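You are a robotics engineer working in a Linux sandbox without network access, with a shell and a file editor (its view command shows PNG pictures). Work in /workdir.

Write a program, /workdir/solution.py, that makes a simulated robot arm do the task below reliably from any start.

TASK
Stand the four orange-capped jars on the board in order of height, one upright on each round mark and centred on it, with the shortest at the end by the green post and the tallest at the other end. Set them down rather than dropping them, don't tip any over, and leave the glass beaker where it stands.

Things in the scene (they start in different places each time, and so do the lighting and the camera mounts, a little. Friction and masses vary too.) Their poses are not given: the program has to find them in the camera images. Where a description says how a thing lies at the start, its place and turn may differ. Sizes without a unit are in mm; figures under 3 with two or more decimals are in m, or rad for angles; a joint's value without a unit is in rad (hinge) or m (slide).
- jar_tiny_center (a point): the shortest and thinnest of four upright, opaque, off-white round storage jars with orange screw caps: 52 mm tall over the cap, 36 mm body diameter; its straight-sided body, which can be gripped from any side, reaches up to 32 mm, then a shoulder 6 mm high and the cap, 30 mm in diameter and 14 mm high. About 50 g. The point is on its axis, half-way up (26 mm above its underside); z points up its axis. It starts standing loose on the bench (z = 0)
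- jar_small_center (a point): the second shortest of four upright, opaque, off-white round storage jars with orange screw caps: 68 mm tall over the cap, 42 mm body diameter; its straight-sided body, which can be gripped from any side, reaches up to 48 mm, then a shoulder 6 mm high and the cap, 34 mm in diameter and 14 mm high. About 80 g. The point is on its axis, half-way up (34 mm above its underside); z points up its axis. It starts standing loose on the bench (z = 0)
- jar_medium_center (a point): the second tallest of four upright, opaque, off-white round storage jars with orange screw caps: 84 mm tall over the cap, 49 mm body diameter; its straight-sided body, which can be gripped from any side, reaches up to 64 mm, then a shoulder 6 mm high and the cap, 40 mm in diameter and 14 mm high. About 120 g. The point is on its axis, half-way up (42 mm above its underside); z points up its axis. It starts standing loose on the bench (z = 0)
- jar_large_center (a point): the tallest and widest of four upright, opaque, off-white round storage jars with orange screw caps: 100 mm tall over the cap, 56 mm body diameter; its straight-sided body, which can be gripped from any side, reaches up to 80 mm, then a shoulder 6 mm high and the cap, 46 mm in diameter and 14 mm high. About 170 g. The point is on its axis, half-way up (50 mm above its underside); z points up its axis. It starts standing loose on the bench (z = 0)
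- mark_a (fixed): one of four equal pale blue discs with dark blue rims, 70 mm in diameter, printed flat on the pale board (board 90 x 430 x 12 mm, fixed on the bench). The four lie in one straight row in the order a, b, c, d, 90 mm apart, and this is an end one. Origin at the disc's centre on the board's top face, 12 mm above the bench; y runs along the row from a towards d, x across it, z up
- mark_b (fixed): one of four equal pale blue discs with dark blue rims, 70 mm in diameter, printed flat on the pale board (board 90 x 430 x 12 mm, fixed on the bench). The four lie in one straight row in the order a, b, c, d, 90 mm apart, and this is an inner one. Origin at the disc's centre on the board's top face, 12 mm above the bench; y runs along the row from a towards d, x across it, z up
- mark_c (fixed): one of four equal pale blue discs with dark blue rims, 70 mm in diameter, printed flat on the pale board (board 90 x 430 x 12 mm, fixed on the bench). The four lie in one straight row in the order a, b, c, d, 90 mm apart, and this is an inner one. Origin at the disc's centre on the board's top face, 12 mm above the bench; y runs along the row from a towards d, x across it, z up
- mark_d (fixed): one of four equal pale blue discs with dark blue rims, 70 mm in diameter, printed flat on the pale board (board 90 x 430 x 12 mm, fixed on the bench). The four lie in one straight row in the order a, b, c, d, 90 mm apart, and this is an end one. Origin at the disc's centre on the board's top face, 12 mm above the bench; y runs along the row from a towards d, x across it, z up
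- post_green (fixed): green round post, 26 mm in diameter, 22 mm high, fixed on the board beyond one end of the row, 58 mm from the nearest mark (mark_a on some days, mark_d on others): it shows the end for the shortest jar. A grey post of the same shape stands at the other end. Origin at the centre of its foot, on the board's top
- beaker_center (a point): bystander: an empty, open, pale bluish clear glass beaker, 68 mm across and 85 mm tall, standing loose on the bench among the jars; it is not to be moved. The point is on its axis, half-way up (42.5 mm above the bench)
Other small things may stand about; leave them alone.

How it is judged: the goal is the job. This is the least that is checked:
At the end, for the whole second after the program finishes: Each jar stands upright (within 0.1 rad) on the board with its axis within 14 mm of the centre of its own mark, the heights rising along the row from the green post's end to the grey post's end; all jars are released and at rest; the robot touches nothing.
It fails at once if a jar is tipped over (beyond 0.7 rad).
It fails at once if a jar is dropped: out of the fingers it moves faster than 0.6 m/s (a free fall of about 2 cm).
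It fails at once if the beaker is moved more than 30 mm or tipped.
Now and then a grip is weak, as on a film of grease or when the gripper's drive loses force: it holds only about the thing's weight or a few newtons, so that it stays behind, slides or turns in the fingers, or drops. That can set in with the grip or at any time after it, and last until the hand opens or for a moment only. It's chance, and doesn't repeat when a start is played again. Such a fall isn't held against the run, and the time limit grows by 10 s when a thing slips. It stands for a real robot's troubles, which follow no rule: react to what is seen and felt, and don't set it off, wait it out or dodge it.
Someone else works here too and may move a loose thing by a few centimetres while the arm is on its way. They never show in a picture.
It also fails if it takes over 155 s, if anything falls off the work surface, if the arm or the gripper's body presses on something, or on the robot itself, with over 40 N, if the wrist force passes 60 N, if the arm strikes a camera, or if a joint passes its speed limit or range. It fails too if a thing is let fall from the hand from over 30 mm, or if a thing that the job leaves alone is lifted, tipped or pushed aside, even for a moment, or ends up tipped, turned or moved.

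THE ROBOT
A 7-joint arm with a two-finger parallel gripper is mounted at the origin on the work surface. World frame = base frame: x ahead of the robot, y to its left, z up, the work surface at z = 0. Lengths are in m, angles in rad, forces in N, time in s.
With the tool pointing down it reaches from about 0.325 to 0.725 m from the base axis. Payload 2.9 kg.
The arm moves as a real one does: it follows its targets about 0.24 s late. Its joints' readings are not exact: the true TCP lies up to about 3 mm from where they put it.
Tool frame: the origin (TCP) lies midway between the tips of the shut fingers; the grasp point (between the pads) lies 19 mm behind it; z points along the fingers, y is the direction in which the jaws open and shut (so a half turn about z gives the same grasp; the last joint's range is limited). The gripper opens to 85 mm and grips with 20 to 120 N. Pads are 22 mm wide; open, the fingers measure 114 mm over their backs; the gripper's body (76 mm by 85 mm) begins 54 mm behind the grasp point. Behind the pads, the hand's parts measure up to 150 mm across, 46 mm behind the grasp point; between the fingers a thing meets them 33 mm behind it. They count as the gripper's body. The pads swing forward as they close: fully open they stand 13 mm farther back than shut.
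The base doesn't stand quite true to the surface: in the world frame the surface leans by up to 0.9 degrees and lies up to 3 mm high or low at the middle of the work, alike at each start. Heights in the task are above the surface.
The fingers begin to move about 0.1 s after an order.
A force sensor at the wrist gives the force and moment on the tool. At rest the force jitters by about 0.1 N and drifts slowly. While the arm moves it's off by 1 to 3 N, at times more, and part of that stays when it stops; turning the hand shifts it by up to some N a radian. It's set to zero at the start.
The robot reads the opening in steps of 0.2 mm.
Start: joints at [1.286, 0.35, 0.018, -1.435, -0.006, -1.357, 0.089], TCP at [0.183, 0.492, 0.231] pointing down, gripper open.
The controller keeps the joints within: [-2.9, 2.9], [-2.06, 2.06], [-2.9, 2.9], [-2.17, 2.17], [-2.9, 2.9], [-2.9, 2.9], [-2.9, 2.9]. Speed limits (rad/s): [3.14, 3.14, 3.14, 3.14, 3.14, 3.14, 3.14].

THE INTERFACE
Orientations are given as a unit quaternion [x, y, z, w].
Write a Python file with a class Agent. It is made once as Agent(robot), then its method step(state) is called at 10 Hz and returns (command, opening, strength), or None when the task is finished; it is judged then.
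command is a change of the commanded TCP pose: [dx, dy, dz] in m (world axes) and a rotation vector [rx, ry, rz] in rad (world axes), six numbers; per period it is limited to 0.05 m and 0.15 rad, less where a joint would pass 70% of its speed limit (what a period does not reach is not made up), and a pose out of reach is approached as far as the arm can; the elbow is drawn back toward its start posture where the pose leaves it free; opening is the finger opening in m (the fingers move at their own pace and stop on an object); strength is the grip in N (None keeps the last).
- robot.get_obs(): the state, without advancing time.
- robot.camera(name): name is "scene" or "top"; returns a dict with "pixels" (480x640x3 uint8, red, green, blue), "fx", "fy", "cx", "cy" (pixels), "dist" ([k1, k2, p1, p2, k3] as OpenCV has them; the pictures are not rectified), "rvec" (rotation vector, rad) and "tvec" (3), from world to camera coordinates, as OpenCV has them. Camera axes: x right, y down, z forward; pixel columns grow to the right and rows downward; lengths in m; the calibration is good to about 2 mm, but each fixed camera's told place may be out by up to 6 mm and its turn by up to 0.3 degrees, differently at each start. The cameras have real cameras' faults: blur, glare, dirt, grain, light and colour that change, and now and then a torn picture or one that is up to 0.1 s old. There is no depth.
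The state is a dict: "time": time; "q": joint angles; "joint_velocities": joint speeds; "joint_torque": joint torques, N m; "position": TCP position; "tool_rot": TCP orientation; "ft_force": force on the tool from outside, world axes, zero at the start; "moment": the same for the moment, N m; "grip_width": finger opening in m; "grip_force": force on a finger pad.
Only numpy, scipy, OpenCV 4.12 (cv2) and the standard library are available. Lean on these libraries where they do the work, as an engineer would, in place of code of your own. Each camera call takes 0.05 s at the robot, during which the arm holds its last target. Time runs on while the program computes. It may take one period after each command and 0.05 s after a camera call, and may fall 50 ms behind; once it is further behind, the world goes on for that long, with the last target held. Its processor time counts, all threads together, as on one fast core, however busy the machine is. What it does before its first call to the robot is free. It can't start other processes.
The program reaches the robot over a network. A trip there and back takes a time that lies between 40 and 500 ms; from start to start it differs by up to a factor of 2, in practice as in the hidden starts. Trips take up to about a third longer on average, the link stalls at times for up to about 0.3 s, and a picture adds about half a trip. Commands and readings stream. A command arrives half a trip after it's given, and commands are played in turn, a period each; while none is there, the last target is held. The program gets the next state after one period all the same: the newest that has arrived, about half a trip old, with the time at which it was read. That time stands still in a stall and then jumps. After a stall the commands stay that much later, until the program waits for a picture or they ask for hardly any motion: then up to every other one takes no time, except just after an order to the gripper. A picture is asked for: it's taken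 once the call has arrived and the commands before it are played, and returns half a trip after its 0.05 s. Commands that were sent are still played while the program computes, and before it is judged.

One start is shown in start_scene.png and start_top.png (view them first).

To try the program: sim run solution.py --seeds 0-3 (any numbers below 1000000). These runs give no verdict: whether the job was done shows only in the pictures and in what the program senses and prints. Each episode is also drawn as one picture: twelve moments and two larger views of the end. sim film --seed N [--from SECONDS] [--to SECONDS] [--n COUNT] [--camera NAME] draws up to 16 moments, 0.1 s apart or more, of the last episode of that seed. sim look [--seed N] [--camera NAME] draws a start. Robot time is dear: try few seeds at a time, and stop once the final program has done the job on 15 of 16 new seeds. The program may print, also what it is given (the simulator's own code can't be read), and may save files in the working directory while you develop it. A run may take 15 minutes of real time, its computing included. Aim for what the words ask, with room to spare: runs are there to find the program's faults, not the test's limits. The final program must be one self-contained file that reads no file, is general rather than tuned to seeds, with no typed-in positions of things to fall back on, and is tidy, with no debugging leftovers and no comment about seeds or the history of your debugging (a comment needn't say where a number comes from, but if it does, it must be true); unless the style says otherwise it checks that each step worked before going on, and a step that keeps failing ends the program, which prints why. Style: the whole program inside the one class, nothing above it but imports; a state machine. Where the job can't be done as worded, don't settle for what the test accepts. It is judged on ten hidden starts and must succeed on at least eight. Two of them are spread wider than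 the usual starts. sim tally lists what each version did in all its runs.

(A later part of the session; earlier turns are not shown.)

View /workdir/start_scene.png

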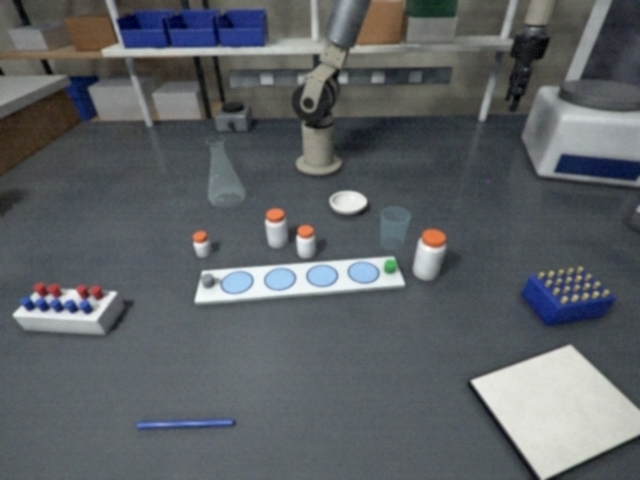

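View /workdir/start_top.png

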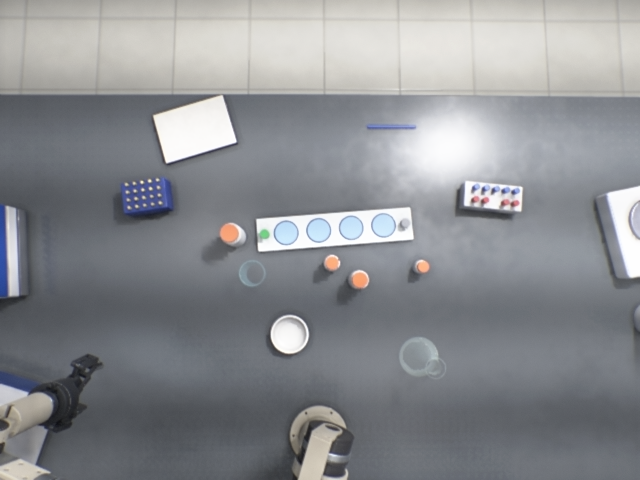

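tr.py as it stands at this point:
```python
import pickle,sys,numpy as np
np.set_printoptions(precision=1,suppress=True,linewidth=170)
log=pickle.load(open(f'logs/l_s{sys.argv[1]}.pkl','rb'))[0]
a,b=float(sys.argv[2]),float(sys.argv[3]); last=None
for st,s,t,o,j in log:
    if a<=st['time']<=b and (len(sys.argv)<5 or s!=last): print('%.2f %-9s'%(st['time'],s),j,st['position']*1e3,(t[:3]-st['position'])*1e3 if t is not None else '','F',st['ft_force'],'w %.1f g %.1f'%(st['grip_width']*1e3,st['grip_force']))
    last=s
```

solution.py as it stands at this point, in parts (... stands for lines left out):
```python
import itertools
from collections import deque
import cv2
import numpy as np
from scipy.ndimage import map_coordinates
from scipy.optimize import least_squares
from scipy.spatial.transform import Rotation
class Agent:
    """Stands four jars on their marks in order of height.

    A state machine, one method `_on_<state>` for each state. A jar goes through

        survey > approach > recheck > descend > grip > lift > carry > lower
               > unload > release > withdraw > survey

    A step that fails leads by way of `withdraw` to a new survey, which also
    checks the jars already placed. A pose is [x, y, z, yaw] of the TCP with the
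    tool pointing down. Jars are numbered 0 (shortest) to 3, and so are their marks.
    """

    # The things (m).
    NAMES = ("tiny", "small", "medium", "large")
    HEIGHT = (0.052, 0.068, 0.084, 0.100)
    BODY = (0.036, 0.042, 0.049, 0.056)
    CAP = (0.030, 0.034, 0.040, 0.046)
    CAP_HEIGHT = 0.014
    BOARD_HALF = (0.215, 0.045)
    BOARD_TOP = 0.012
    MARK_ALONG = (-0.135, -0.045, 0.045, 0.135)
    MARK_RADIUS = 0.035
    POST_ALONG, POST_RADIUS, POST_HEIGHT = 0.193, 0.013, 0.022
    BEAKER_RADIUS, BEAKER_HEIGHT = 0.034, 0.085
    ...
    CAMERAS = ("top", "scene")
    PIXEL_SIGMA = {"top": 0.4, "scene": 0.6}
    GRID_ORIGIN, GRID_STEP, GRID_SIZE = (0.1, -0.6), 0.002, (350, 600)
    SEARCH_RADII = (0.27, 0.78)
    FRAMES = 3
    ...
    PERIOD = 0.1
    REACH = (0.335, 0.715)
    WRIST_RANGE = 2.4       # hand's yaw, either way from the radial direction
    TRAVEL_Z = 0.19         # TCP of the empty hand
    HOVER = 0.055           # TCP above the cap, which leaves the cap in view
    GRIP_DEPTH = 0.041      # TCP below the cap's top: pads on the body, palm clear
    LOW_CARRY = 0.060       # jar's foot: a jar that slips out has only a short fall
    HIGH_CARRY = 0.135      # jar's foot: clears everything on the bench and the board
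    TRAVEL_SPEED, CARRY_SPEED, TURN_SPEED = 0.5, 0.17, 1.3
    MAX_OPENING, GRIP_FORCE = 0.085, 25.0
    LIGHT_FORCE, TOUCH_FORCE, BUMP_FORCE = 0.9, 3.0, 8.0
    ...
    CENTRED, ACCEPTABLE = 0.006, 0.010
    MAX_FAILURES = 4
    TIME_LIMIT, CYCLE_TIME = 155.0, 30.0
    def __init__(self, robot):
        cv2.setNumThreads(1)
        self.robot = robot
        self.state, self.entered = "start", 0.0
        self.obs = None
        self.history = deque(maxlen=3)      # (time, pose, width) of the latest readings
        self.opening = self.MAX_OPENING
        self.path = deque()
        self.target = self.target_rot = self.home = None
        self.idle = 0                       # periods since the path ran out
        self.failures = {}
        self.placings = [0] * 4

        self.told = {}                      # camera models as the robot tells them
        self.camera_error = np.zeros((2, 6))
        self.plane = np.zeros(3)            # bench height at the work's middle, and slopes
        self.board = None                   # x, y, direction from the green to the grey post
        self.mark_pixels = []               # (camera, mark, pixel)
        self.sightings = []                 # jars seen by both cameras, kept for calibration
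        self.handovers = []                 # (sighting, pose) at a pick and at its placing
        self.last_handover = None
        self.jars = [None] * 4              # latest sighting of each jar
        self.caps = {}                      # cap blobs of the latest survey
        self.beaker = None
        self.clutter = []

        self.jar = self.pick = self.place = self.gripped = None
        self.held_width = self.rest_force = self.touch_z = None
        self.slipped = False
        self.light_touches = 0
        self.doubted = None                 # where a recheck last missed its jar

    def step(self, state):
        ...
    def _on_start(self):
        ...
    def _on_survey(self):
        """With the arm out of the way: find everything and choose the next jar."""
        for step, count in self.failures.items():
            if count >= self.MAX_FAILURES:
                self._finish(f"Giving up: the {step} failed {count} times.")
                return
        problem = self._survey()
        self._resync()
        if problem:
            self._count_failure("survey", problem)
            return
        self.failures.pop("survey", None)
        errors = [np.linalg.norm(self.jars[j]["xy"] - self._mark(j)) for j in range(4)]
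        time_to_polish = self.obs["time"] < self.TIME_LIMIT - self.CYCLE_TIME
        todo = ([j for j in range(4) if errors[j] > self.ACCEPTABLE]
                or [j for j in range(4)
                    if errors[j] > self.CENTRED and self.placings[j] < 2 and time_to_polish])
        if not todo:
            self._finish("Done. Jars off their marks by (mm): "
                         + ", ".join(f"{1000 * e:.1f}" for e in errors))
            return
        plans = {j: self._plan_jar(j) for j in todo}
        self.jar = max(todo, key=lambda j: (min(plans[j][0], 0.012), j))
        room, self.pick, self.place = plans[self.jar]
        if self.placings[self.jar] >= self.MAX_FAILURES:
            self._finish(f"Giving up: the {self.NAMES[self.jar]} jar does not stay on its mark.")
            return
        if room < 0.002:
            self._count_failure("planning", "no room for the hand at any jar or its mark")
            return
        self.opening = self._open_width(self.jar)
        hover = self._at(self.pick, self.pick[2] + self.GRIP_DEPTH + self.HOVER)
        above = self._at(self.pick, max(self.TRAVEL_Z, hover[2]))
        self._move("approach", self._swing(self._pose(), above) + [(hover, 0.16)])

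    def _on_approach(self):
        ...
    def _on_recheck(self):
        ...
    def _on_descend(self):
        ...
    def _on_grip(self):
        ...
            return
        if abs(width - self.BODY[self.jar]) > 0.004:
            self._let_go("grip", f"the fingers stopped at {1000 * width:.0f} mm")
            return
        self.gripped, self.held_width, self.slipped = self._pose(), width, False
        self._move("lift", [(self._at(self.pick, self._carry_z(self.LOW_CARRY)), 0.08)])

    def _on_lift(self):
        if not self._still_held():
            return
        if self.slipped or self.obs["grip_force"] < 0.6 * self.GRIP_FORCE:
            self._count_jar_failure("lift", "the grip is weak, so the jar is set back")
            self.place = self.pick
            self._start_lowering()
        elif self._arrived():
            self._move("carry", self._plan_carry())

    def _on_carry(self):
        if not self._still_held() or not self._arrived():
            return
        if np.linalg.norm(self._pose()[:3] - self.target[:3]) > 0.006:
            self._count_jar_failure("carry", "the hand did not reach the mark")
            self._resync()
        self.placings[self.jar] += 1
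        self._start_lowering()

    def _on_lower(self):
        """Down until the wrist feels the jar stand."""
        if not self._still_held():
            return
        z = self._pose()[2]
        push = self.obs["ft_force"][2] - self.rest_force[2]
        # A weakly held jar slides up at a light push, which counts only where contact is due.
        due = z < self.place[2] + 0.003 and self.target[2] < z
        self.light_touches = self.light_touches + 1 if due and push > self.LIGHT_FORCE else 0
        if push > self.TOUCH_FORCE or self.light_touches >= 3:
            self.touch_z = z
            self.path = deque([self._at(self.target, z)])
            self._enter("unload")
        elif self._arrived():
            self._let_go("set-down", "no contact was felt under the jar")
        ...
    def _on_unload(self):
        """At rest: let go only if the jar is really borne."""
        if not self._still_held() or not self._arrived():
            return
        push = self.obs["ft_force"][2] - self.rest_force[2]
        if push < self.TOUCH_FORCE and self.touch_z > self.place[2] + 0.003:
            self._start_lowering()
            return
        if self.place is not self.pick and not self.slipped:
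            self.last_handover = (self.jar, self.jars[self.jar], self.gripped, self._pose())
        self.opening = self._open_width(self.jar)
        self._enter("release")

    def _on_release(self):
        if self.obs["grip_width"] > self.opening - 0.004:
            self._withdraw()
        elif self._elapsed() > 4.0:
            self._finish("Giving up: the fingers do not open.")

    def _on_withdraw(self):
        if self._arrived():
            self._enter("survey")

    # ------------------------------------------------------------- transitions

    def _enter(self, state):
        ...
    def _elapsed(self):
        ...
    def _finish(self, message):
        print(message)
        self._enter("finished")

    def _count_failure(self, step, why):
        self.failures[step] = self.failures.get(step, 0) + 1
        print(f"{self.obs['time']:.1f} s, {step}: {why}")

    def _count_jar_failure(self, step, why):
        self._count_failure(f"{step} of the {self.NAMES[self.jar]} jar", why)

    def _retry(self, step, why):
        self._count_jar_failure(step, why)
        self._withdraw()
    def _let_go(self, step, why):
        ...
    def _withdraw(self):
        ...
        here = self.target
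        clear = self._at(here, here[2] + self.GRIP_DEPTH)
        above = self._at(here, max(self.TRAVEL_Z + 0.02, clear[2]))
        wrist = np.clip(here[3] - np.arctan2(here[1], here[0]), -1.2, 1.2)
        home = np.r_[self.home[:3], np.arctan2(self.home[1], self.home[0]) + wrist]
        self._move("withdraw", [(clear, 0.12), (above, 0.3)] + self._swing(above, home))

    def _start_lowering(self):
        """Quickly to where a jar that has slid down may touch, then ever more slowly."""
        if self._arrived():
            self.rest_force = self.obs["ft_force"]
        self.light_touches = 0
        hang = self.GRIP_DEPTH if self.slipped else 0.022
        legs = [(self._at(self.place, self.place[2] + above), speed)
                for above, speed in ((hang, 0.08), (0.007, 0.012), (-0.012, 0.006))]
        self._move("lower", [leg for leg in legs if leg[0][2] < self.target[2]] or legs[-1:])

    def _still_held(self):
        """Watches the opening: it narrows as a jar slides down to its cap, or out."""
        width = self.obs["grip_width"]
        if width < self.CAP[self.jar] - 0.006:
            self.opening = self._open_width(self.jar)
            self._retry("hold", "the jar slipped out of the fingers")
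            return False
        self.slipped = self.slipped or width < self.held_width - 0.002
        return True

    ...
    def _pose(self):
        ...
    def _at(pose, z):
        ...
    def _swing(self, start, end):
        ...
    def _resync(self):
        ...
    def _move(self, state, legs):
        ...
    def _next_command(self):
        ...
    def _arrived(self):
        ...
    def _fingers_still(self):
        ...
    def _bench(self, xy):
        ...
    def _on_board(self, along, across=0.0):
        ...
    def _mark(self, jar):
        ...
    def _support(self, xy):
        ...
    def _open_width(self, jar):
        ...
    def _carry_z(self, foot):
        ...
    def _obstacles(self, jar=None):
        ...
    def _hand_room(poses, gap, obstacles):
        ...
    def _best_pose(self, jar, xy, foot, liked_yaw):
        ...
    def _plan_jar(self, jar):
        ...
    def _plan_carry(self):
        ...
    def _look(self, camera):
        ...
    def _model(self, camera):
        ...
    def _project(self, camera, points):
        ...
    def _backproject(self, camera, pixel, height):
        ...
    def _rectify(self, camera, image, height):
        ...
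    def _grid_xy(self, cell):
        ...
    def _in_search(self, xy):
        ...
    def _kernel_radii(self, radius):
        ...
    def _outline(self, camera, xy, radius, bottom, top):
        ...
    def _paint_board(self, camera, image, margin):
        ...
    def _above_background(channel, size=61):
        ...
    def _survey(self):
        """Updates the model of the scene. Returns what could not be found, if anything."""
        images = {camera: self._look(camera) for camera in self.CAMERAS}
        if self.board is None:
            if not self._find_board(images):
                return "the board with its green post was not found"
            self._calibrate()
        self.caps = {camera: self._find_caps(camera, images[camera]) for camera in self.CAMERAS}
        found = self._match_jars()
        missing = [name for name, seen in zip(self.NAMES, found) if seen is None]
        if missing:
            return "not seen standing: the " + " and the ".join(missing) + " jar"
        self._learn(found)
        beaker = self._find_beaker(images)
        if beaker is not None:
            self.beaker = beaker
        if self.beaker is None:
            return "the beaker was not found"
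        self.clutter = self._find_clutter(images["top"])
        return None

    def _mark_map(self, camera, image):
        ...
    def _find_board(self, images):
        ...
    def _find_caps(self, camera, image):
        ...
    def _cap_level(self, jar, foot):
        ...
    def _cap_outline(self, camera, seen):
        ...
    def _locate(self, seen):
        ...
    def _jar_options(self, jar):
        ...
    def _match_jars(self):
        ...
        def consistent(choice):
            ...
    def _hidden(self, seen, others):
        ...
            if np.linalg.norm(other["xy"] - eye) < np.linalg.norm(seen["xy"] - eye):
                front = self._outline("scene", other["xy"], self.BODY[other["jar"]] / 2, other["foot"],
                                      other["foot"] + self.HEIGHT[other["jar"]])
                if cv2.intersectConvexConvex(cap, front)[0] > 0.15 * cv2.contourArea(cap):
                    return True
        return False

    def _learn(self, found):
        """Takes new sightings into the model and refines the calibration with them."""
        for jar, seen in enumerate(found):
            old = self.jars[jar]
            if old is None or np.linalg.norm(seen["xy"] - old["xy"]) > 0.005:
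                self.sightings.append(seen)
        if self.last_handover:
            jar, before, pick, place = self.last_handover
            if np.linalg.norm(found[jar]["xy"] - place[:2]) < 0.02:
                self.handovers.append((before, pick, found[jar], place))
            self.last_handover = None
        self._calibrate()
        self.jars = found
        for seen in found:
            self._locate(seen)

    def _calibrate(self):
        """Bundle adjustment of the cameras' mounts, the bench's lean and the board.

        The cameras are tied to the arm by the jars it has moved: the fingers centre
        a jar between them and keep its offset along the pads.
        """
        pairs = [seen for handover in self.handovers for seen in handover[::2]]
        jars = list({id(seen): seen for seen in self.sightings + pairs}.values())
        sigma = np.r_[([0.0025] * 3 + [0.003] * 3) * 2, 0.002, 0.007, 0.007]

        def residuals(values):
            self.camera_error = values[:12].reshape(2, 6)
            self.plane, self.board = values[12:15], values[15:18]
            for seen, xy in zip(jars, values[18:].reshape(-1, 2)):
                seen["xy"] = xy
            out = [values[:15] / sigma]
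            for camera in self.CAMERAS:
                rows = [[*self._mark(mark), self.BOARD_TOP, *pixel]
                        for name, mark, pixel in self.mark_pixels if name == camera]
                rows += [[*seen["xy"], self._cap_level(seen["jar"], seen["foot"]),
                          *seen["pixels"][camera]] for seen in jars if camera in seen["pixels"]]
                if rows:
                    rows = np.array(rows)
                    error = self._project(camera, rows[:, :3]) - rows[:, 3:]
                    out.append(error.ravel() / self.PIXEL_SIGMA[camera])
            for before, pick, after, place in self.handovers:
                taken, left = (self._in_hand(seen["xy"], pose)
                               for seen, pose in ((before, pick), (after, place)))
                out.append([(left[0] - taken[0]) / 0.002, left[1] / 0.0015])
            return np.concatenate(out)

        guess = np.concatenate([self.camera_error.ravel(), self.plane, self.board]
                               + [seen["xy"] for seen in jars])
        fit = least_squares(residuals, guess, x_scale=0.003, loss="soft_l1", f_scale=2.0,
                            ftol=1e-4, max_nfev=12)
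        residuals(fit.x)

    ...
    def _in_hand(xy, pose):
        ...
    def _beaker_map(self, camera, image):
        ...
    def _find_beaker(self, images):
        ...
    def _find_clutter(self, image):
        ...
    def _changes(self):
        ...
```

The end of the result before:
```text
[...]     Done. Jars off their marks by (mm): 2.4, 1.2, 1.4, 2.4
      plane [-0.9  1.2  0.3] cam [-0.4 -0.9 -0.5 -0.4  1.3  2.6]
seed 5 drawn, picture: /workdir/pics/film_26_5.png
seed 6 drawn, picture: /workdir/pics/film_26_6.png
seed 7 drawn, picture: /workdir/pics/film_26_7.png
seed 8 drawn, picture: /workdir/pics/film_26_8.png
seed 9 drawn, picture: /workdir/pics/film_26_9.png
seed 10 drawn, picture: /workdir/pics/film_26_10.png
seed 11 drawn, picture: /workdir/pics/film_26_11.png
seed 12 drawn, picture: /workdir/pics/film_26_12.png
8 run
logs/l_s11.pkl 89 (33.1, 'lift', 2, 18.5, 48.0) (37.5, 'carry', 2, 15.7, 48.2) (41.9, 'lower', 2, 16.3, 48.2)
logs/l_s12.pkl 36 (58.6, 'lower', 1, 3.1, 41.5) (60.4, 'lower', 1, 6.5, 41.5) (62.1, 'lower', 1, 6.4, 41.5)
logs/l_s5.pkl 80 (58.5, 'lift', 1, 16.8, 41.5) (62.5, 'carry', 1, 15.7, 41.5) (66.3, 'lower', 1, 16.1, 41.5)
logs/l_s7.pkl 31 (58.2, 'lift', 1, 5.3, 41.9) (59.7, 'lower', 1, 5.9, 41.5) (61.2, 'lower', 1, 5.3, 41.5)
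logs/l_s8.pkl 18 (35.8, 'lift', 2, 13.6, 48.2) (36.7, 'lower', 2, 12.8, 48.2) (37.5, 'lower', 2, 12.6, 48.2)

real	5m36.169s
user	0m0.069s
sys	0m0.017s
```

```bash
cd /workdir; python3 tr.py 7 57.3 62 | awk 'NR%2==0'; echo; python3 tr.py 12 57.5 62.5| awk 'NR%2==0'; echo; python3 tr.py 11 32.2 42.5| awk 'NR%4==0';  python3 tr.py 10 28 53 s
```

View /workdir/pics/film_26_11.png

```text
57.43 grip      1 [ 447.3 -286.    26.2] [ 0.1 -0.   0.3] F [-0.7 -0.5 -0.4] w 77.9 g 0.0
57.62 grip      1 [ 447.3 -286.1   26.4] [0.  0.  0.1] F [-0.7 -0.6 -0.3] w 59.3 g 0.0
57.83 grip      1 [ 447.5 -286.1   26.8] [-0.1  0.1 -0.3] F [-0.7 -0.6  1.2] w 41.1 g 25.5
58.03 grip      1 [ 447.4 -286.1   26.4] [-0.   0.   0.1] F [-0.8 -0.7  0.2] w 41.9 g 6.0
58.23 lift      1 [ 447.4 -286.1   26.4] [ 0.  -0.   2.1] F [-0.7 -0.7  0.1] w 41.9 g 5.3
58.45 lower     1 [ 447.3 -286.    26.4] [ 0.1 -0.   1.6] F [-0.7 -0.7 -0.1] w 41.9 g 5.3
58.64 lower     1 [ 447.4 -286.1   26.7] [0.  0.  0.3] F [-0.9 -0.9 -0.7] w 41.9 g 4.9
58.84 lower     1 [ 448.1 -286.5   27.9] [-0.7  0.5 -2.1] F [-1.  -0.8 -0.7] w 41.5 g 5.0
59.04 lower     1 [ 448.  -286.5   27.9] [-0.6  0.4 -3.3] F [-0.7 -0.6  0.3] w 41.5 g 5.4
59.23 lower     1 [ 447.5 -286.1   27.3] [-0.1  0.1 -3.9] F [-0.7 -1.   0.4] w 41.5 g 5.6
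59.43 lower     1 [ 446.9 -285.8   26.6] [ 0.5 -0.3 -4.4] F [-0.5 -0.9  0.3] w 41.5 g 5.7
59.63 lower     1 [ 446.9 -285.9   25.9] [ 0.5 -0.2 -5. ] F [-0.9 -0.7  0.7] w 41.5 g 5.8
59.84 lower     1 [ 447.5 -286.2   25.3] [-0.2  0.1 -5.5] F [-1.2 -0.6  0.8] w 41.5 g 6.0
60.02 lower     1 [ 447.6 -286.1   23.2] [-0.2  0.1 -4.6] F [-0.8 -0.6  0.2] w 41.5 g 5.3
60.24 lower     1 [ 447.6 -286.1   21.1] [-0.2  0.  -3.7] F [-0.5 -0.7  0.3] w 41.5 g 5.3
60.44 lower     1 [ 447.5 -286.1   19.7] [-0.1  0.1 -3.5] F [-0.8 -0.5  0.5] w 41.5 g 5.3
60.52 lower     1 [ 447.5 -286.1   19.2] [-0.1  0.1 -4.1] F [-0.6 -0.8  0.3] w 41.5 g 5.3
60.84 lower     1 [ 447.4 -286.1   17.2] [-0.1  0.1 -2.7] F [-0.5 -0.9  0.4] w 41.5 g 5.3
61.04 lower     1 [ 447.4 -286.1   16.1] [-0.1  0.1 -1.6] F [-0.7 -0.8  0.4] w 41.5 g 5.3
61.23 lower     1 [ 447.4 -286.1   15.2] [-0.1  0.1 -0.7] F [-0.7 -0.9  0.1] w 41.5 g 5.3
61.43 release   1 [ 447.4 -286.1   14.7] [-0.1  0.1 -0.2] F [-0.6 -0.8  0.4] w 41.5 g 5.3
61.61 release   1 [ 447.4 -286.1   14.5] [-0.   0.1 -0. ] F [-0.6 -0.8  0.2] w 41.5 g 5.3
61.83 release   1 [ 447.2 -286.1   14.3] [0.1 0.  0.2] F [-0.7 -0.9 -0.3] w 61.9 g 0.0

57.67 grip      1 [500.7  29.6  26.2] [0.1 0.  0.2] F [-0.3  0.3  0.3] w 77.9 g 0.0
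57.88 grip      1 [500.6  29.6  25.7] [0.3 0.1 0.7] F [-0.5  0.2  0.4] w 77.9 g 0.0
58.08 grip      1 [500.3  29.5  25.2] [0.6 0.1 1.2] F [-0.3  0.5  0.3] w 53.2 g 0.0
58.26 grip      1 [500.6  29.4  25.2] [0.2 0.2 1.1] F [-0.3  0.7  8. ] w 41.1 g 26.2
58.45 lift      1 [500.6  29.5  24.8] [0.2 0.2 7.5] F [-0.2  0.7  1.9] w 41.1 g 25.6
58.67 lower     1 [500.2  29.6  25.1] [0.6 0.1 6.8] F [-0.5  0.2 -0.5] w 41.5 g 6.2
58.88 lower     1 [501.1  29.6  27.8] [-0.3  0.   3. ] F [-0.4  0.6 -0.7] w 41.5 g 6.4
59.07 lower     1 [500.   29.5  30.4] [ 0.8  0.2 -0.8] F [-0.4  0.3 -0.2] w 41.5 g 6.4
59.25 lower     1 [499.9  29.5  30.8] [ 0.9  0.2 -2.4] F [-0.3  0.3  0.1] w 41.5 g 6.5
59.48 lower     1 [500.   29.4  30.7] [ 0.8  0.2 -3.5] F [-0.5  0.2  0.8] w 41.5 g 6.5
59.66 lower     1 [500.1  29.5  30.6] [ 0.7  0.2 -4.6] F [-0.5 -0.   0.6] w 41.5 g 6.6
59.86 lower     1 [501.9  29.9  30.5] [-1.1 -0.3 -5.7] F [-0.4  0.5  0.7] w 41.5 g 6.6
60.07 lower     1 [502.7  30.   29.4] [-1.8 -0.3 -5.7] F [0.1 0.2 1. ] w 41.5 g 6.9
60.27 lower     1 [501.5  29.6  26.6] [-0.6 -0.  -4.1] F [-0.2  0.1  1.1] w 41.5 g 7.6
60.48 lower     1 [501.   29.6  24.8] [-0.2  0.  -3.5] F [-0.5  0.3  0.8] w 41.5 g 6.4
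60.67 lower     1 [500.9  29.6  23.4] [-0.   0.  -3.4] F [-0.   0.2  0.7] w 41.5 g 6.4
60.87 lower     1 [500.8  29.6  22.2] [-0.   0.  -3.4] F [-0.3  0.   0.6] w 41.5 g 6.4
61.08 lower     1 [500.8  29.6  21. ] [-0.   0.  -3.3] F [-0.3  0.3  0.7] w 41.5 g 6.4
61.27 lower     1 [500.8  29.6  19.8] [-0.   0.  -3.4] F [-0.3  0.2  0.9] w 41.5 g 6.4
61.45 lower     1 [500.8  29.6  18.7] [-0.   0.  -3.5] F [-0.1  0.3  0.9] w 41.5 g 6.4
61.67 lower     1 [500.8  29.6  17.4] [-0.   0.  -2.9] F [-0.3  0.1  0.8] w 41.5 g 6.4
61.88 lower     1 [500.8  29.6  16.2] [-0.   0.  -1.8] F [-0.2  0.2  0.8] w 41.5 g 6.4
62.08 lower     1 [500.8  29.6  15.1] [ 0.   0.  -0.8] F [-0.2  0.2  0.7] w 41.5 g 6.4
62.27 release   1 [500.8  29.6  14.6] [ 0.   0.  -0.2] F [-0.2  0.   0.7] w 41.5 g 6.4
62.47 release   1 [500.8  29.6  14.4] [ 0.   0.  -0.1] F [-0.3  0.1  0.7] w 41.5 g 6.4

32.54 grip      2 [501.  148.   42.4] [0.1 0.  0.4] F [-0.3 -0.1  0.1] w 85.0 g 0.0
32.93 grip      2 [501.2 148.   42.2] [-0.   0.1  0.6] F [-0.5 -0.1  6.7] w 47.8 g 27.7
33.34 lift      2 [500.6 147.8  41.3] [ 0.5  0.3 13.6] F [-0.  -0.1  0.3] w 48.2 g 15.5
33.73 lift      2 [499.8 147.6  46.2] [ 1.4  0.5 40.6] F [-0.7  0.3 -1.2] w 48.2 g 15.4
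34.14 lift      2 [500.6 147.9  74.7] [ 0.6  0.2 28.2] F [-0.3 -0.5 -1.1] w 48.2 g 15.4
34.53 lift      2 [501.2 148.1  98.4] [-0.  -0.   4.5] F [-0.4  0.  -0.3] w 48.2 g 15.4
34.94 lift      2 [501.1 148.1 102.6] [ 0.1 -0.   0.3] F [-0.3 -0.1 -0.8] w 48.2 g 15.4
35.32 carry     2 [501.3 148.1 102.9] [ -1.6 -42.4  -0.1] F [-0.3 -0.  -0.8] w 48.2 g 15.4
35.73 carry     2 [502.8 138.2 104.4] [  -5.6 -100.3   -1.6] F [-0.8  1.3 -0.2] w 48.2 g 15.4
36.11 carry     2 [500.2  80.9 103.5] [  -5.4 -111.1   -0.6] F [-0.7 -0.9 -0.6] w 48.2 g 15.4
36.54 carry     2 [497.5   7.7 103.6] [  -5.1 -103.4   -0.7] F [ 0.  -0.3 -1. ] w 48.2 g 15.4
36.92 carry     2 [492.9 -57.3 103.9] [ -1.2 -56.6  -1.1] F [-0.2 -0.7 -1. ] w 48.2 g 15.7
37.34 carry     2 [ 490.6 -110.3  103.8] [ 1.2 -3.6 -0.9] F [-0.1  0.2 -0.7] w 48.2 g 15.7
37.74 carry     2 [ 491.7 -112.8  102.8] [ 0.  -1.1  0.1] F [-0.4 -0.3 -0.9] w 48.2 g 15.7
38.14 lower     2 [ 492.7 -111.7  102.5] [ -0.9  -2.2 -11.6] F [-0.4 -0.1 -0.8] w 48.2 g 15.7
38.52 lower     2 [ 492.8 -113.7  101.6] [ -1.1  -0.3 -27.6] F [-0.2  0.2 -0.7] w 48.2 g 15.7
38.94 lower     2 [ 491.9 -114.    81.9] [ -0.2   0.  -12.7] F [ 0.1  0.2 -0.8] w 48.2 g 15.7
39.31 lower     2 [ 491.8 -113.9   72.7] [-0.  -0.  -8.3] F [-0.4  0.2 -0.2] w 48.2 g 15.7
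39.72 lower     2 [ 491.8 -113.9   67.5] [-0.  -0.  -6.8] F [-0.7  0.  -0.4] w 48.2 g 15.7
40.14 lower     2 [ 491.8 -113.9   62.6] [ 0.  -0.  -4.4] F [-0.4 -0.  -0.7] w 48.2 g 15.7
40.53 lower     2 [ 491.8 -113.9   59.7] [ 0.  -0.  -3.9] F [-0.3  0.2 -0.9] w 48.2 g 15.7
40.93 lower     2 [ 491.8 -113.9   57.3] [ 0.  -0.  -3.8] F [-0.3 -0.1 -0.4] w 48.2 g 15.7
41.33 lower     2 [ 491.8 -113.9   54.9] [ 0.  -0.  -3.8] F [-0.4 -0.1 -0.4] w 48.2 g 15.7
41.73 lower     2 [ 491.8 -113.9   52.5] [ 0.  -0.  -3.8] F [-0.4 -0.3 -0.7] w 48.2 g 15.7
42.12 unload    2 [ 491.8 -114.    50.3] [-0.1  0.1  0.6] F [-0.5  0.1  1.6] w 48.2 g 16.9
28.18 survey    3 [180.6 493.5 228.2] [-0.2  0.1  0. ] F [ 0.3  0.1 -0. ] w 85.0 g 0.0
28.28 approach  2 [180.5 493.5 228.2] [ 6.5 -2.9 -0.5] F [ 0.4  0.1 -0. ] w 85.0 g 0.0
34.36 recheck   2 [508.9 107.4 140. ] [-0.4  1.  -0. ] F [-0.  -0.5  0.1] w 85.0 g 0.0
34.46 descend   2 [508.7 107.6 139.9] [-0.8  0.8 -3. ] F [ 0.  -0.5  0.2] w 85.0 g 0.0
38.17 grip      2 [509.4 108.3  44.9] [-0.8  0.  -0.9] F [-0.2 -0.4 -0.1] w 85.0 g 0.0
39.06 lift      2 [508.9 108.1  44.7] [-0.3  0.3  1.3] F [-0.1 -0.   4.3] w 48.0 g 26.7
40.89 carry     2 [509.2 108.6 104.2] [ 1.3 -3.9 -0.1] F [-0.1 -0.3 -1.1] w 48.0 g 26.2
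43.48 lower     2 [ 623.5 -105.   104.7] [-1.  -2.2 -2.6] F [-0.  -0.3 -1.3] w 48.0 g 26.2
47.07 unload    2 [ 623.4 -107.2   55.5] [-0.9  0.1  0. ] F [-0.5 -0.   2.8] w 48.0 g 26.5
47.47 release   2 [ 624.1 -107.7   55.4] [-1.6  0.5  0.1] F [-1.9  0.6 12.6] w 48.0 g 27.3
48.17 withdraw  2 [ 622.9 -107.5   54.4] [-0.4  0.3  4.1] F [-0.7 -0.5 -0.1] w 85.0 g 0.0
52.69 survey    2 [181.  493.7 228.7] [-0.6 -0.1 -0.5] F [ 0.1 -0.7  0.1] w 85.0 g 0.0
52.79 approach  1 [181.1 493.7 228.8] [ 8.4 -4.1 -0.4] F [ 0.1 -0.8  0.1] w 85.0 g 0.0
```

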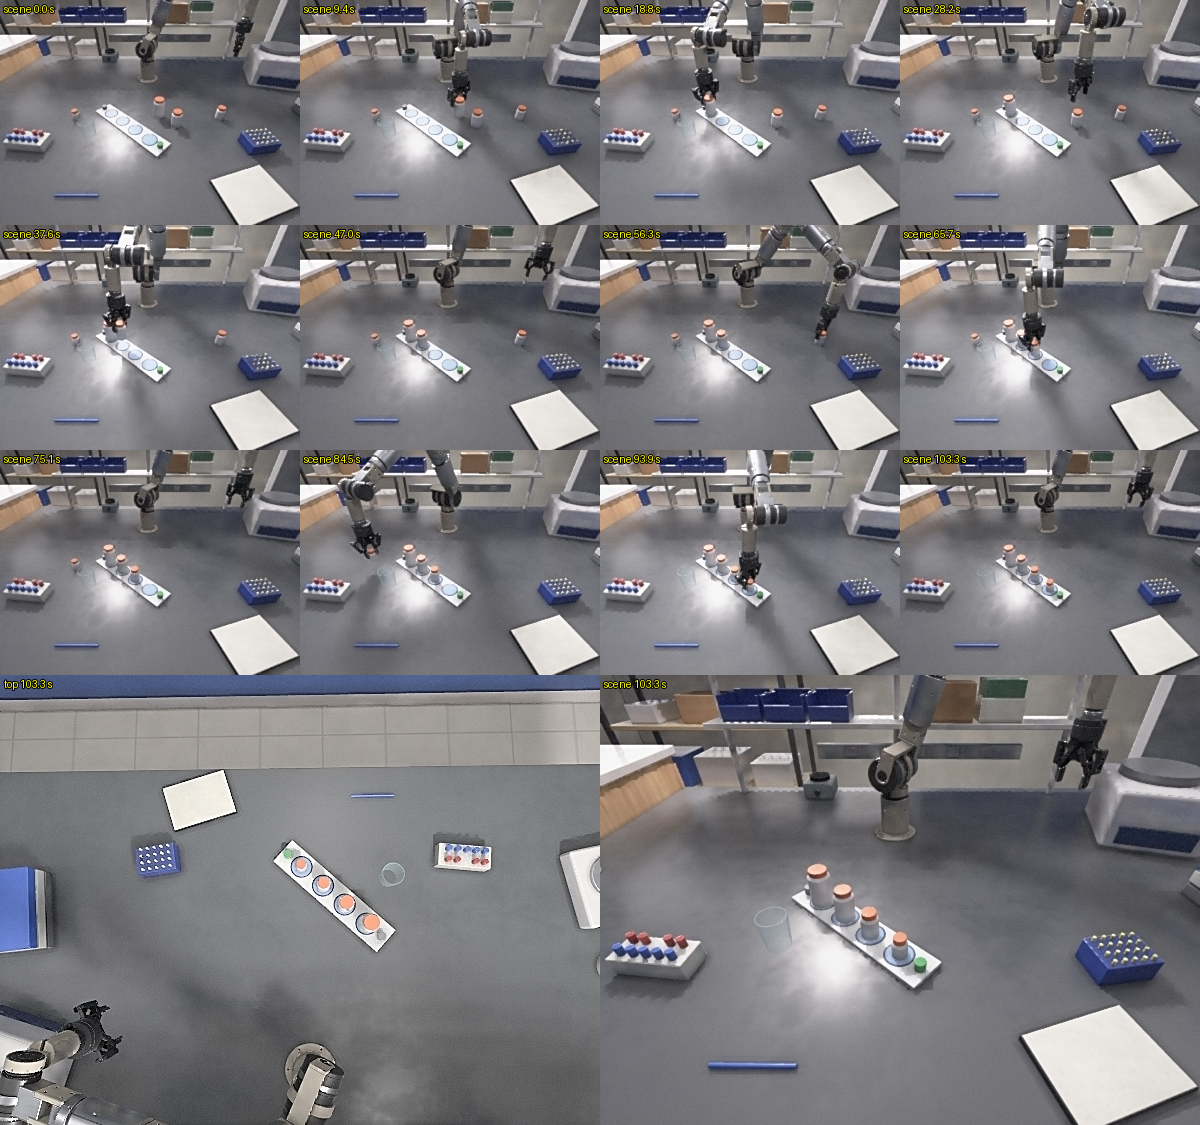

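```bash
cd /workdir; python3 - <<'E'
s=open('solution.py').read()
def rep(a,b):
    global s
    assert s.count(a)==1,a
    s=s.replace(a,b)
def between(a,b,new):
    global s
    i=s.index(a); j=s.index(b,i); s=s[:i]+new+s[j:]
between('''    def _on_lift''','''    def _on_carry''','''    def _on_lift(self):
        if not self._still_held():
            return
        if self.slipped or self.obs["grip_force"] < 0.75 * self.GRIP_FORCE:
            self._count_jar_failure("lift", "the grip is weak; setting the jar back to grip again")
            self._move("set_back", self._legs_down(self.pick, 0.002))
        elif self._arrived():
            self._move("carry", self._plan_carry())

    def _on_set_back(self):
        """Down to the height at which the jar was taken, or to an earlier touch."""
        if not self._still_held():
            return
        if (self.obs["ft_force"][2] - self.rest_force[2] > self.BUMP_FORCE
                and self._pose()[2] < self.pick[2] + self.GRIP_DEPTH):
            self.path.clear()
        if self._arrived():
            self.opening = self._open_width(self.jar)
            self._enter("reopen")

    def _on_reopen(self):
        if not self._fingers_open():
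            return
        if self._worn_out():
            self._withdraw()
        else:
            self._move("descend", [(self.pick, 0.02)])

''')
between('''        if np.linalg.norm(self._pose()[:3] - self.target[:3]) > 0.006:''','''        self.placings''','''        if np.linalg.norm(self._pose()[:3] - self.target[:3]) > 0.006:
            self._count_jar_failure("carry", "the hand stopped short of the mark")
            self._resync()
''')
rep('''        if self.place is not self.pick and not self.slipped:
''','''        self.put = {"jar": self.jar, "foot": self.BOARD_TOP, "xy": self._pose()[:2], "pixels": {}}
        if not self.slipped:
''')
between('''    def _on_release''','''    def _on_withdraw''','''    def _on_release(self):
        if self._fingers_open():
            self._withdraw()

''')
between('''        for step, count in self.failures.items():''','''        problem = self._survey()''','''        if self._worn_out():
            self._finish(f"Giving up: the {self._worn_out()} failed {self.MAX_FAILURES} times.")
            return
''')
rep('''    def _count_jar_failure''','''    def _worn_out(self):
        """The step, if any, that has failed too often."""
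        return next((step for step, n in self.failures.items() if n >= self.MAX_FAILURES), None)

    def _count_jar_failure''')
between('''    def _start_lowering''','''    def _still_held''','''    def _legs_down(self, pose, beyond):
        """Quickly to where a jar that has slid down may touch, then ever more slowly."""
        hang = self.GRIP_DEPTH if self.slipped else 0.022
        legs = [(self._at(pose, pose[2] + above), speed)
                for above, speed in ((hang, 0.08), (0.007, 0.012), (-beyond, 0.006))]
        return [leg for leg in legs if leg[0][2] < self.target[2]] or legs[-1:]

    def _start_lowering(self):
        self.rest_force, self.light_touches = self.obs["ft_force"], 0
        self._move("lower", self._legs_down(self.place, 0.012))

    def _fingers_open(self):
        if self.obs["grip_width"] > self.opening - 0.004:
            return True
        if self._elapsed() > 4.0:
            self._finish("Giving up: the fingers do not open.")
        return False

''')
rep('''        found = self._match_jars()
''','''        found = self._match_jars()
        self._fill_in_hidden(found)
''')
rep('''    def _learn(self, found):''','''    def _fill_in_hidden(self, found):
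        """A jar lost in glare from above and behind another from the side is taken to be
        where it was last seen or put."""
        standing = [seen for seen in found if seen]
        for jar in range(4):
            last = self.put if self.put and self.put["jar"] == jar else self.jars[jar]
            if found[jar] is None and last and self._hidden(last, standing):
                found[jar] = dict(last, pixels={})

    def _learn(self, found):''')
between('''        for jar, seen in enumerate(found):
            old''','''    def _calibrate''','''        visible = [seen for seen in found if seen["pixels"]]
        for seen in visible:
            old = self.jars[seen["jar"]]
            if old is None or np.linalg.norm(seen["xy"] - old["xy"]) > 0.005:
                self.sightings.append(seen)
        if self.last_handover:
            jar, before, pick, place = self.last_handover
            after = found[jar]
            if before["pixels"] and after["pixels"] and np.linalg.norm(after["xy"] - place[:2]) < 0.02:
                self.handovers.append((before, pick, after, place))
        self.jars, self.last_handover, self.put = found, None, None
        self._calibrate()
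        for seen in visible:
            self._locate(seen)

''')
rep('''        self.last_handover = None
        self.jars = [None]''','''        self.last_handover = None
        self.put = None                     # where the hand left a jar since the last survey
        self.jars = [None]''')
rep("# jars seen by both cameras, kept for calibration","# jars in every place so far, for the calibration")
rep('''    A step that fails leads by way of `withdraw` to a new survey, which also
    checks the jars already placed. A pose is [x, y, z, yaw] of the TCP with the
    tool pointing down. Jars are numbered 0 (shortest) to 3, and so are their marks.
''','''    A weak grip leads from `lift` through `set_back` and `reopen` to a new grip. Any
    other step that fails leads by way of `withdraw` to a new survey, which also
    checks the jars already placed.

    A pose is [x, y, z, yaw] of the TCP with the tool pointing down. Jars are numbered
    0 (shortest) to 3, and so are their marks. A sighting is a dict of a jar's number,
    its place ("xy"), its foot's height above the bench and its cap's pixel by camera.
''')
open('solution.py','w').write(s)
E
sed -n 1,400p solution.py; awk 'length>100{print FILENAME": "FNR": "length}' solution.py
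```

```text
import itertools
from collections import deque

import cv2
import numpy as np
from scipy.ndimage import map_coordinates
from scipy.optimize import least_squares
from scipy.spatial.transform import Rotation


class Agent:
    """Stands four jars on their marks in order of height.

    A state machine, one method `_on_<state>` for each state. A jar goes through

        survey > approach > recheck > descend > grip > lift > carry > lower
               > unload > release > withdraw > survey

    A weak grip leads from `lift` through `set_back` and `reopen` to a new grip. Any
    other step that fails leads by way of `withdraw` to a new survey, which also
    checks the jars already placed.

    A pose is [x, y, z, yaw] of the TCP with the tool pointing down. Jars are numbered
    0 (shortest) to 3, and so are their marks. A sighting is a dict of a jar's number,
    its place ("xy"), its foot's height above the bench and its cap's pixel by camera.
    """

    # The things (m).
    NAMES = ("tiny", "small", "medium", "large")
    HEIGHT = (0.052, 0.068, 0.084, 0.100)
    BODY = (0.036, 0.042, 0.049, 0.056)
    CAP = (0.030, 0.034, 0.040, 0.046)
    CAP_HEIGHT = 0.014
    BOARD_HALF = (0.215, 0.045)
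    BOARD_TOP = 0.012
    MARK_ALONG = (-0.135, -0.045, 0.045, 0.135)
    MARK_RADIUS = 0.035
    POST_ALONG, POST_RADIUS, POST_HEIGHT = 0.193, 0.013, 0.022
    BEAKER_RADIUS, BEAKER_HEIGHT = 0.034, 0.085

    # Vision. Pictures are rectified onto a level grid that covers the arm's reach.
    CAMERAS = ("top", "scene")
    PIXEL_SIGMA = {"top": 0.4, "scene": 0.6}
    GRID_ORIGIN, GRID_STEP, GRID_SIZE = (0.1, -0.6), 0.002, (350, 600)
    SEARCH_RADII = (0.27, 0.78)
    FRAMES = 3

    # Motion (m, rad, s, N).
    PERIOD = 0.1
    REACH = (0.335, 0.715)
    WRIST_RANGE = 2.4       # hand's yaw, either way from the radial direction
    TRAVEL_Z = 0.19         # TCP of the empty hand
    HOVER = 0.055           # TCP above the cap, which leaves the cap in view
    GRIP_DEPTH = 0.041      # TCP below the cap's top: pads on the body, palm clear
    LOW_CARRY = 0.060       # jar's foot: a jar that slips out has only a short fall
    HIGH_CARRY = 0.135      # jar's foot: clears everything on the bench and the board
    TRAVEL_SPEED, CARRY_SPEED, TURN_SPEED = 0.5, 0.17, 1.3
    MAX_OPENING, GRIP_FORCE = 0.085, 25.0
    LIGHT_FORCE, TOUCH_FORCE, BUMP_FORCE = 0.9, 3.0, 8.0

    # Checks.
    CENTRED, ACCEPTABLE = 0.006, 0.010
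    MAX_FAILURES = 4
    TIME_LIMIT, CYCLE_TIME = 155.0, 30.0

    def __init__(self, robot):
        cv2.setNumThreads(1)
        self.robot = robot
        self.state, self.entered = "start", 0.0
        self.obs = None
        self.history = deque(maxlen=3)      # (time, pose, width) of the latest readings
        self.opening = self.MAX_OPENING
        self.path = deque()
        self.target = self.target_rot = self.home = None
        self.idle = 0                       # periods since the path ran out
        self.failures = {}
        self.placings = [0] * 4

        self.told = {}                      # camera models as the robot tells them
        self.camera_error = np.zeros((2, 6))
        self.plane = np.zeros(3)            # bench height at the work's middle, and slopes
        self.board = None                   # x, y, direction from the green to the grey post
        self.mark_pixels = []               # (camera, mark, pixel)
        self.sightings = []                 # jars in every place so far, for the calibration
        self.handovers = []                 # (sighting, pose) at a pick and at its placing
        self.last_handover = None
        self.put = None                     # where the hand left a jar since the last survey
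        self.jars = [None] * 4              # latest sighting of each jar
        self.caps = {}                      # cap blobs of the latest survey
        self.beaker = None
        self.clutter = []

        self.jar = self.pick = self.place = self.gripped = None
        self.held_width = self.rest_force = self.touch_z = None
        self.slipped = False
        self.light_touches = 0
        self.doubted = None                 # where a recheck last missed its jar

    def step(self, state):
        self.obs = state
        if not self.history or state["time"] > self.history[-1][0]:
            self.history.append((state["time"], self._pose(), state["grip_width"]))
        getattr(self, "_on_" + self.state)()
        if self.state == "finished":
            return None
        return self._next_command(), self.opening, self.GRIP_FORCE

    # ------------------------------------------------------------------ states

    def _on_start(self):
        self.home = self.target = self._pose()
        if self._arrived():
            self._enter("survey")

    def _on_survey(self):
        """With the arm out of the way: find everything and choose the next jar."""
        if self._worn_out():
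            self._finish(f"Giving up: the {self._worn_out()} failed {self.MAX_FAILURES} times.")
            return
        problem = self._survey()
        self._resync()
        if problem:
            self._count_failure("survey", problem)
            return
        self.failures.pop("survey", None)
        errors = [np.linalg.norm(self.jars[j]["xy"] - self._mark(j)) for j in range(4)]
        time_to_polish = self.obs["time"] < self.TIME_LIMIT - self.CYCLE_TIME
        todo = ([j for j in range(4) if errors[j] > self.ACCEPTABLE]
                or [j for j in range(4)
                    if errors[j] > self.CENTRED and self.placings[j] < 2 and time_to_polish])
        if not todo:
            self._finish("Done. Jars off their marks by (mm): "
                         + ", ".join(f"{1000 * e:.1f}" for e in errors))
            return
        plans = {j: self._plan_jar(j) for j in todo}
        self.jar = max(todo, key=lambda j: (min(plans[j][0], 0.012), j))
        room, self.pick, self.place = plans[self.jar]
        if self.placings[self.jar] >= self.MAX_FAILURES:
            self._finish(f"Giving up: the {self.NAMES[self.jar]} jar does not stay on its mark.")
            return
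        if room < 0.002:
            self._count_failure("planning", "no room for the hand at any jar or its mark")
            return
        self.opening = self._open_width(self.jar)
        hover = self._at(self.pick, self.pick[2] + self.GRIP_DEPTH + self.HOVER)
        above = self._at(self.pick, max(self.TRAVEL_Z, hover[2]))
        self._move("approach", self._swing(self._pose(), above) + [(hover, 0.16)])

    def _on_approach(self):
        if self._arrived():
            self._enter("recheck")

    def _on_recheck(self):
        """Just above the jar: make sure that nothing was moved on the way here."""
        confirmed, moved = self._changes()
        self._resync()
        seen = self.jars[self.jar]
        doubted = self.doubted is not None and np.linalg.norm(seen["xy"] - self.doubted) < 0.005
        if not confirmed and "scene" in seen["pixels"] and not doubted:
            self.doubted = seen["xy"]
            self._retry("recheck", "the jar is not seen where it was")
            return
        if moved and self._hand_room([self.pick, self.place], self.opening,
                                     np.array(moved)).min() < 0.008:
            self._retry("recheck", "something has been moved into the way")
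            return
        self.clutter += moved
        self.rest_force = self.obs["ft_force"]
        rim = self._at(self.pick, self.pick[2] + self.GRIP_DEPTH + 0.005)
        # Onto a jar that can't be seen from here, go slowly enough to stop at a touch.
        self._move("descend", [(rim, 0.1), (self.pick, 0.045 if confirmed else 0.008)])

    def _on_descend(self):
        if np.linalg.norm(self.obs["ft_force"] - self.rest_force) > self.BUMP_FORCE:
            self._retry("descend", "the hand met something on the way down")
        elif self._arrived():
            if np.linalg.norm(self._pose()[:3] - self.pick[:3]) > 0.006:
                self._retry("descend", "the hand did not reach the jar")
                return
            self.opening = 0.0
            self._enter("grip")

    def _on_grip(self):
        width = self.obs["grip_width"]
        closed = width < self._open_width(self.jar) - 0.005 and self._fingers_still()
        if not closed and self._elapsed() < 3.0:
            return
        if abs(width - self.BODY[self.jar]) > 0.004:
            self._let_go("grip", f"the fingers stopped at {1000 * width:.0f} mm")
            return
        self.gripped, self.held_width, self.slipped = self._pose(), width, False
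        self._move("lift", [(self._at(self.pick, self._carry_z(self.LOW_CARRY)), 0.08)])

    def _on_lift(self):
        if not self._still_held():
            return
        if self.slipped or self.obs["grip_force"] < 0.75 * self.GRIP_FORCE:
            self._count_jar_failure("lift", "the grip is weak; setting the jar back to grip again")
            self._move("set_back", self._legs_down(self.pick, 0.002))
        elif self._arrived():
            self._move("carry", self._plan_carry())

    def _on_set_back(self):
        """Down to the height at which the jar was taken, or to an earlier touch."""
        if not self._still_held():
            return
        if (self.obs["ft_force"][2] - self.rest_force[2] > self.BUMP_FORCE
                and self._pose()[2] < self.pick[2] + self.GRIP_DEPTH):
            self.path.clear()
        if self._arrived():
            self.opening = self._open_width(self.jar)
            self._enter("reopen")

    def _on_reopen(self):
        if not self._fingers_open():
            return
        if self._worn_out():
            self._withdraw()
        else:
            self._move("descend", [(self.pick, 0.02)])

    def _on_carry(self):
        if not self._still_held() or not self._arrived():
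            return
        if np.linalg.norm(self._pose()[:3] - self.target[:3]) > 0.006:
            self._count_jar_failure("carry", "the hand stopped short of the mark")
            self._resync()
        self.placings[self.jar] += 1
        self._start_lowering()

    def _on_lower(self):
        """Down until the wrist feels the jar stand."""
        if not self._still_held():
            return
        z = self._pose()[2]
        push = self.obs["ft_force"][2] - self.rest_force[2]
        # A weakly held jar slides up at a light push, which counts only where contact is due.
        due = z < self.place[2] + 0.003 and self.target[2] < z
        self.light_touches = self.light_touches + 1 if due and push > self.LIGHT_FORCE else 0
        if push > self.TOUCH_FORCE or self.light_touches >= 3:
            self.touch_z = z
            self.path = deque([self._at(self.target, z)])
            self._enter("unload")
        elif self._arrived():
            self._let_go("set-down", "no contact was felt under the jar")
        elif not due:
            self.rest_force = self.rest_force + [0, 0, 0.1 * push]

    def _on_unload(self):
        """At rest: let go only if the jar is really borne."""
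        if not self._still_held() or not self._arrived():
            return
        push = self.obs["ft_force"][2] - self.rest_force[2]
        if push < self.TOUCH_FORCE and self.touch_z > self.place[2] + 0.003:
            self._start_lowering()
            return
        self.put = {"jar": self.jar, "foot": self.BOARD_TOP, "xy": self._pose()[:2], "pixels": {}}
        if not self.slipped:
            self.last_handover = (self.jar, self.jars[self.jar], self.gripped, self._pose())
        self.opening = self._open_width(self.jar)
        self._enter("release")

    def _on_release(self):
        if self._fingers_open():
            self._withdraw()

    def _on_withdraw(self):
        if self._arrived():
            self._enter("survey")

    # ------------------------------------------------------------- transitions

    def _enter(self, state):
        self.state, self.entered = state, self.obs["time"]

    def _elapsed(self):
        return self.obs["time"] - self.entered

    def _finish(self, message):
        print(message)
        self._enter("finished")

    def _count_failure(self, step, why):
        self.failures[step] = self.failures.get(step, 0) + 1
        print(f"{self.obs['time']:.1f} s, {step}: {why}")

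    def _worn_out(self):
        """The step, if any, that has failed too often."""
        return next((step for step, n in self.failures.items() if n >= self.MAX_FAILURES), None)

    def _count_jar_failure(self, step, why):
        self._count_failure(f"{step} of the {self.NAMES[self.jar]} jar", why)

    def _retry(self, step, why):
        self._count_jar_failure(step, why)
        self._withdraw()

    def _let_go(self, step, why):
        self._count_jar_failure(step, why)
        self.opening = self._open_width(self.jar)
        self._enter("release")

    def _withdraw(self):
        """Straight up, clear of the jar, and back to the start, out of the cameras' way."""
        here = self.target
        clear = self._at(here, here[2] + self.GRIP_DEPTH)
        above = self._at(here, max(self.TRAVEL_Z + 0.02, clear[2]))
        wrist = np.clip(here[3] - np.arctan2(here[1], here[0]), -1.2, 1.2)
        home = np.r_[self.home[:3], np.arctan2(self.home[1], self.home[0]) + wrist]
        self._move("withdraw", [(clear, 0.12), (above, 0.3)] + self._swing(above, home))

    def _legs_down(self, pose, beyond):
        """Quickly to where a jar that has slid down may touch, then ever more slowly."""
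        hang = self.GRIP_DEPTH if self.slipped else 0.022
        legs = [(self._at(pose, pose[2] + above), speed)
                for above, speed in ((hang, 0.08), (0.007, 0.012), (-beyond, 0.006))]
        return [leg for leg in legs if leg[0][2] < self.target[2]] or legs[-1:]

    def _start_lowering(self):
        self.rest_force, self.light_touches = self.obs["ft_force"], 0
        self._move("lower", self._legs_down(self.place, 0.012))

    def _fingers_open(self):
        if self.obs["grip_width"] > self.opening - 0.004:
            return True
        if self._elapsed() > 4.0:
            self._finish("Giving up: the fingers do not open.")
        return False

    def _still_held(self):
        """Watches the opening: it narrows as a jar slides down to its cap, or out."""
        width = self.obs["grip_width"]
        if width < self.CAP[self.jar] - 0.006:
            self.opening = self._open_width(self.jar)
            self._retry("hold", "the jar slipped out of the fingers")
            return False
        self.slipped = self.slipped or width < self.held_width - 0.002
        return True

    # ------------------------------------------------------------------ motion

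    def _pose(self):
        x, y, z = self.obs["position"]
        axis = Rotation.from_quat(self.obs["tool_rot"]).apply([1, 0, 0])
        azimuth = np.arctan2(y, x)
        turn = (np.arctan2(axis[1], axis[0]) - azimuth + np.pi) % (2 * np.pi) - np.pi
        return np.array([x, y, z, azimuth + turn])

    @staticmethod
    def _at(pose, z):
        return np.array([pose[0], pose[1], z, pose[3]])

    def _swing(self, start, end):
        """Legs of an arc round the base."""
        ends = np.array([[np.hypot(*p[:2]), np.arctan2(p[1], p[0]), p[2], p[3]]
                         for p in (start, end)])
        return [(np.array([r * np.cos(a), r * np.sin(a), z, yaw]), self.TRAVEL_SPEED)
                for r, a, z, yaw in np.linspace(ends[0], ends[1], 9)[1:]]

    def _resync(self):
        """With the arm well at rest, takes its own reading as the commanded pose."""
        self.obs = self.robot.get_obs()
        self.target = self._pose()
        self.target_rot = Rotation.from_quat(self.obs["tool_rot"])

    def _move(self, state, legs):
        """Enters a state and starts along the legs (pose, speed), with rounded corners."""
        poses, times = [self.target], [0.0]
        for pose, speed in legs:
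            change = pose - poses[-1]
            swing = np.arctan2(pose[1], pose[0]) - np.arctan2(poses[-1][1], poses[-1][0])
            turn = np.abs([swing, change[3], change[3] - swing]).max()
            times.append(times[-1] + max(np.linalg.norm(change[:3]) / speed,
                                         turn / self.TURN_SPEED, 1e-3))
            poses.append(pose)
        ticks = np.arange(-2, np.ceil(times[-1] / self.PERIOD) + 4) * self.PERIOD
        self.path = deque(np.column_stack(
            [np.convolve(np.interp(ticks, times, column), np.ones(4) / 4, "valid")
             for column in np.transpose(poses)]))
        self._enter(state)

    def _next_command(self):
        if not self.path:
            self.idle += 1
            return np.zeros(6)
        pose = self.path.popleft()
        rot = Rotation.from_euler("xz", [np.pi, pose[3]])
        command = np.r_[pose[:3] - self.target[:3], (rot * self.target_rot.inv()).as_rotvec()]
        self.target, self.target_rot, self.idle = pose, rot, 0
        return command

    def _arrived(self):
        """The path is played out and the arm has come to rest."""
        if self.path or self.idle < 3 or len(self.history) < 2:
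            return False
        (then, before, _), (now, pose, _) = self.history[-2], self.history[-1]
        resting = np.linalg.norm(pose[:3] - before[:3]) < 0.004 * (now - then)
        close = np.linalg.norm(pose[:3] - self.target[:3]) < 0.003
        return (resting and (close or self.idle > 12)) or self.idle > 30

solution.py: 720: 102
solution.py: 740: 102
solution.py: 770: 103
solution.py: 795: 103
solution.py: 860: 103
solution.py: 904: 104
```

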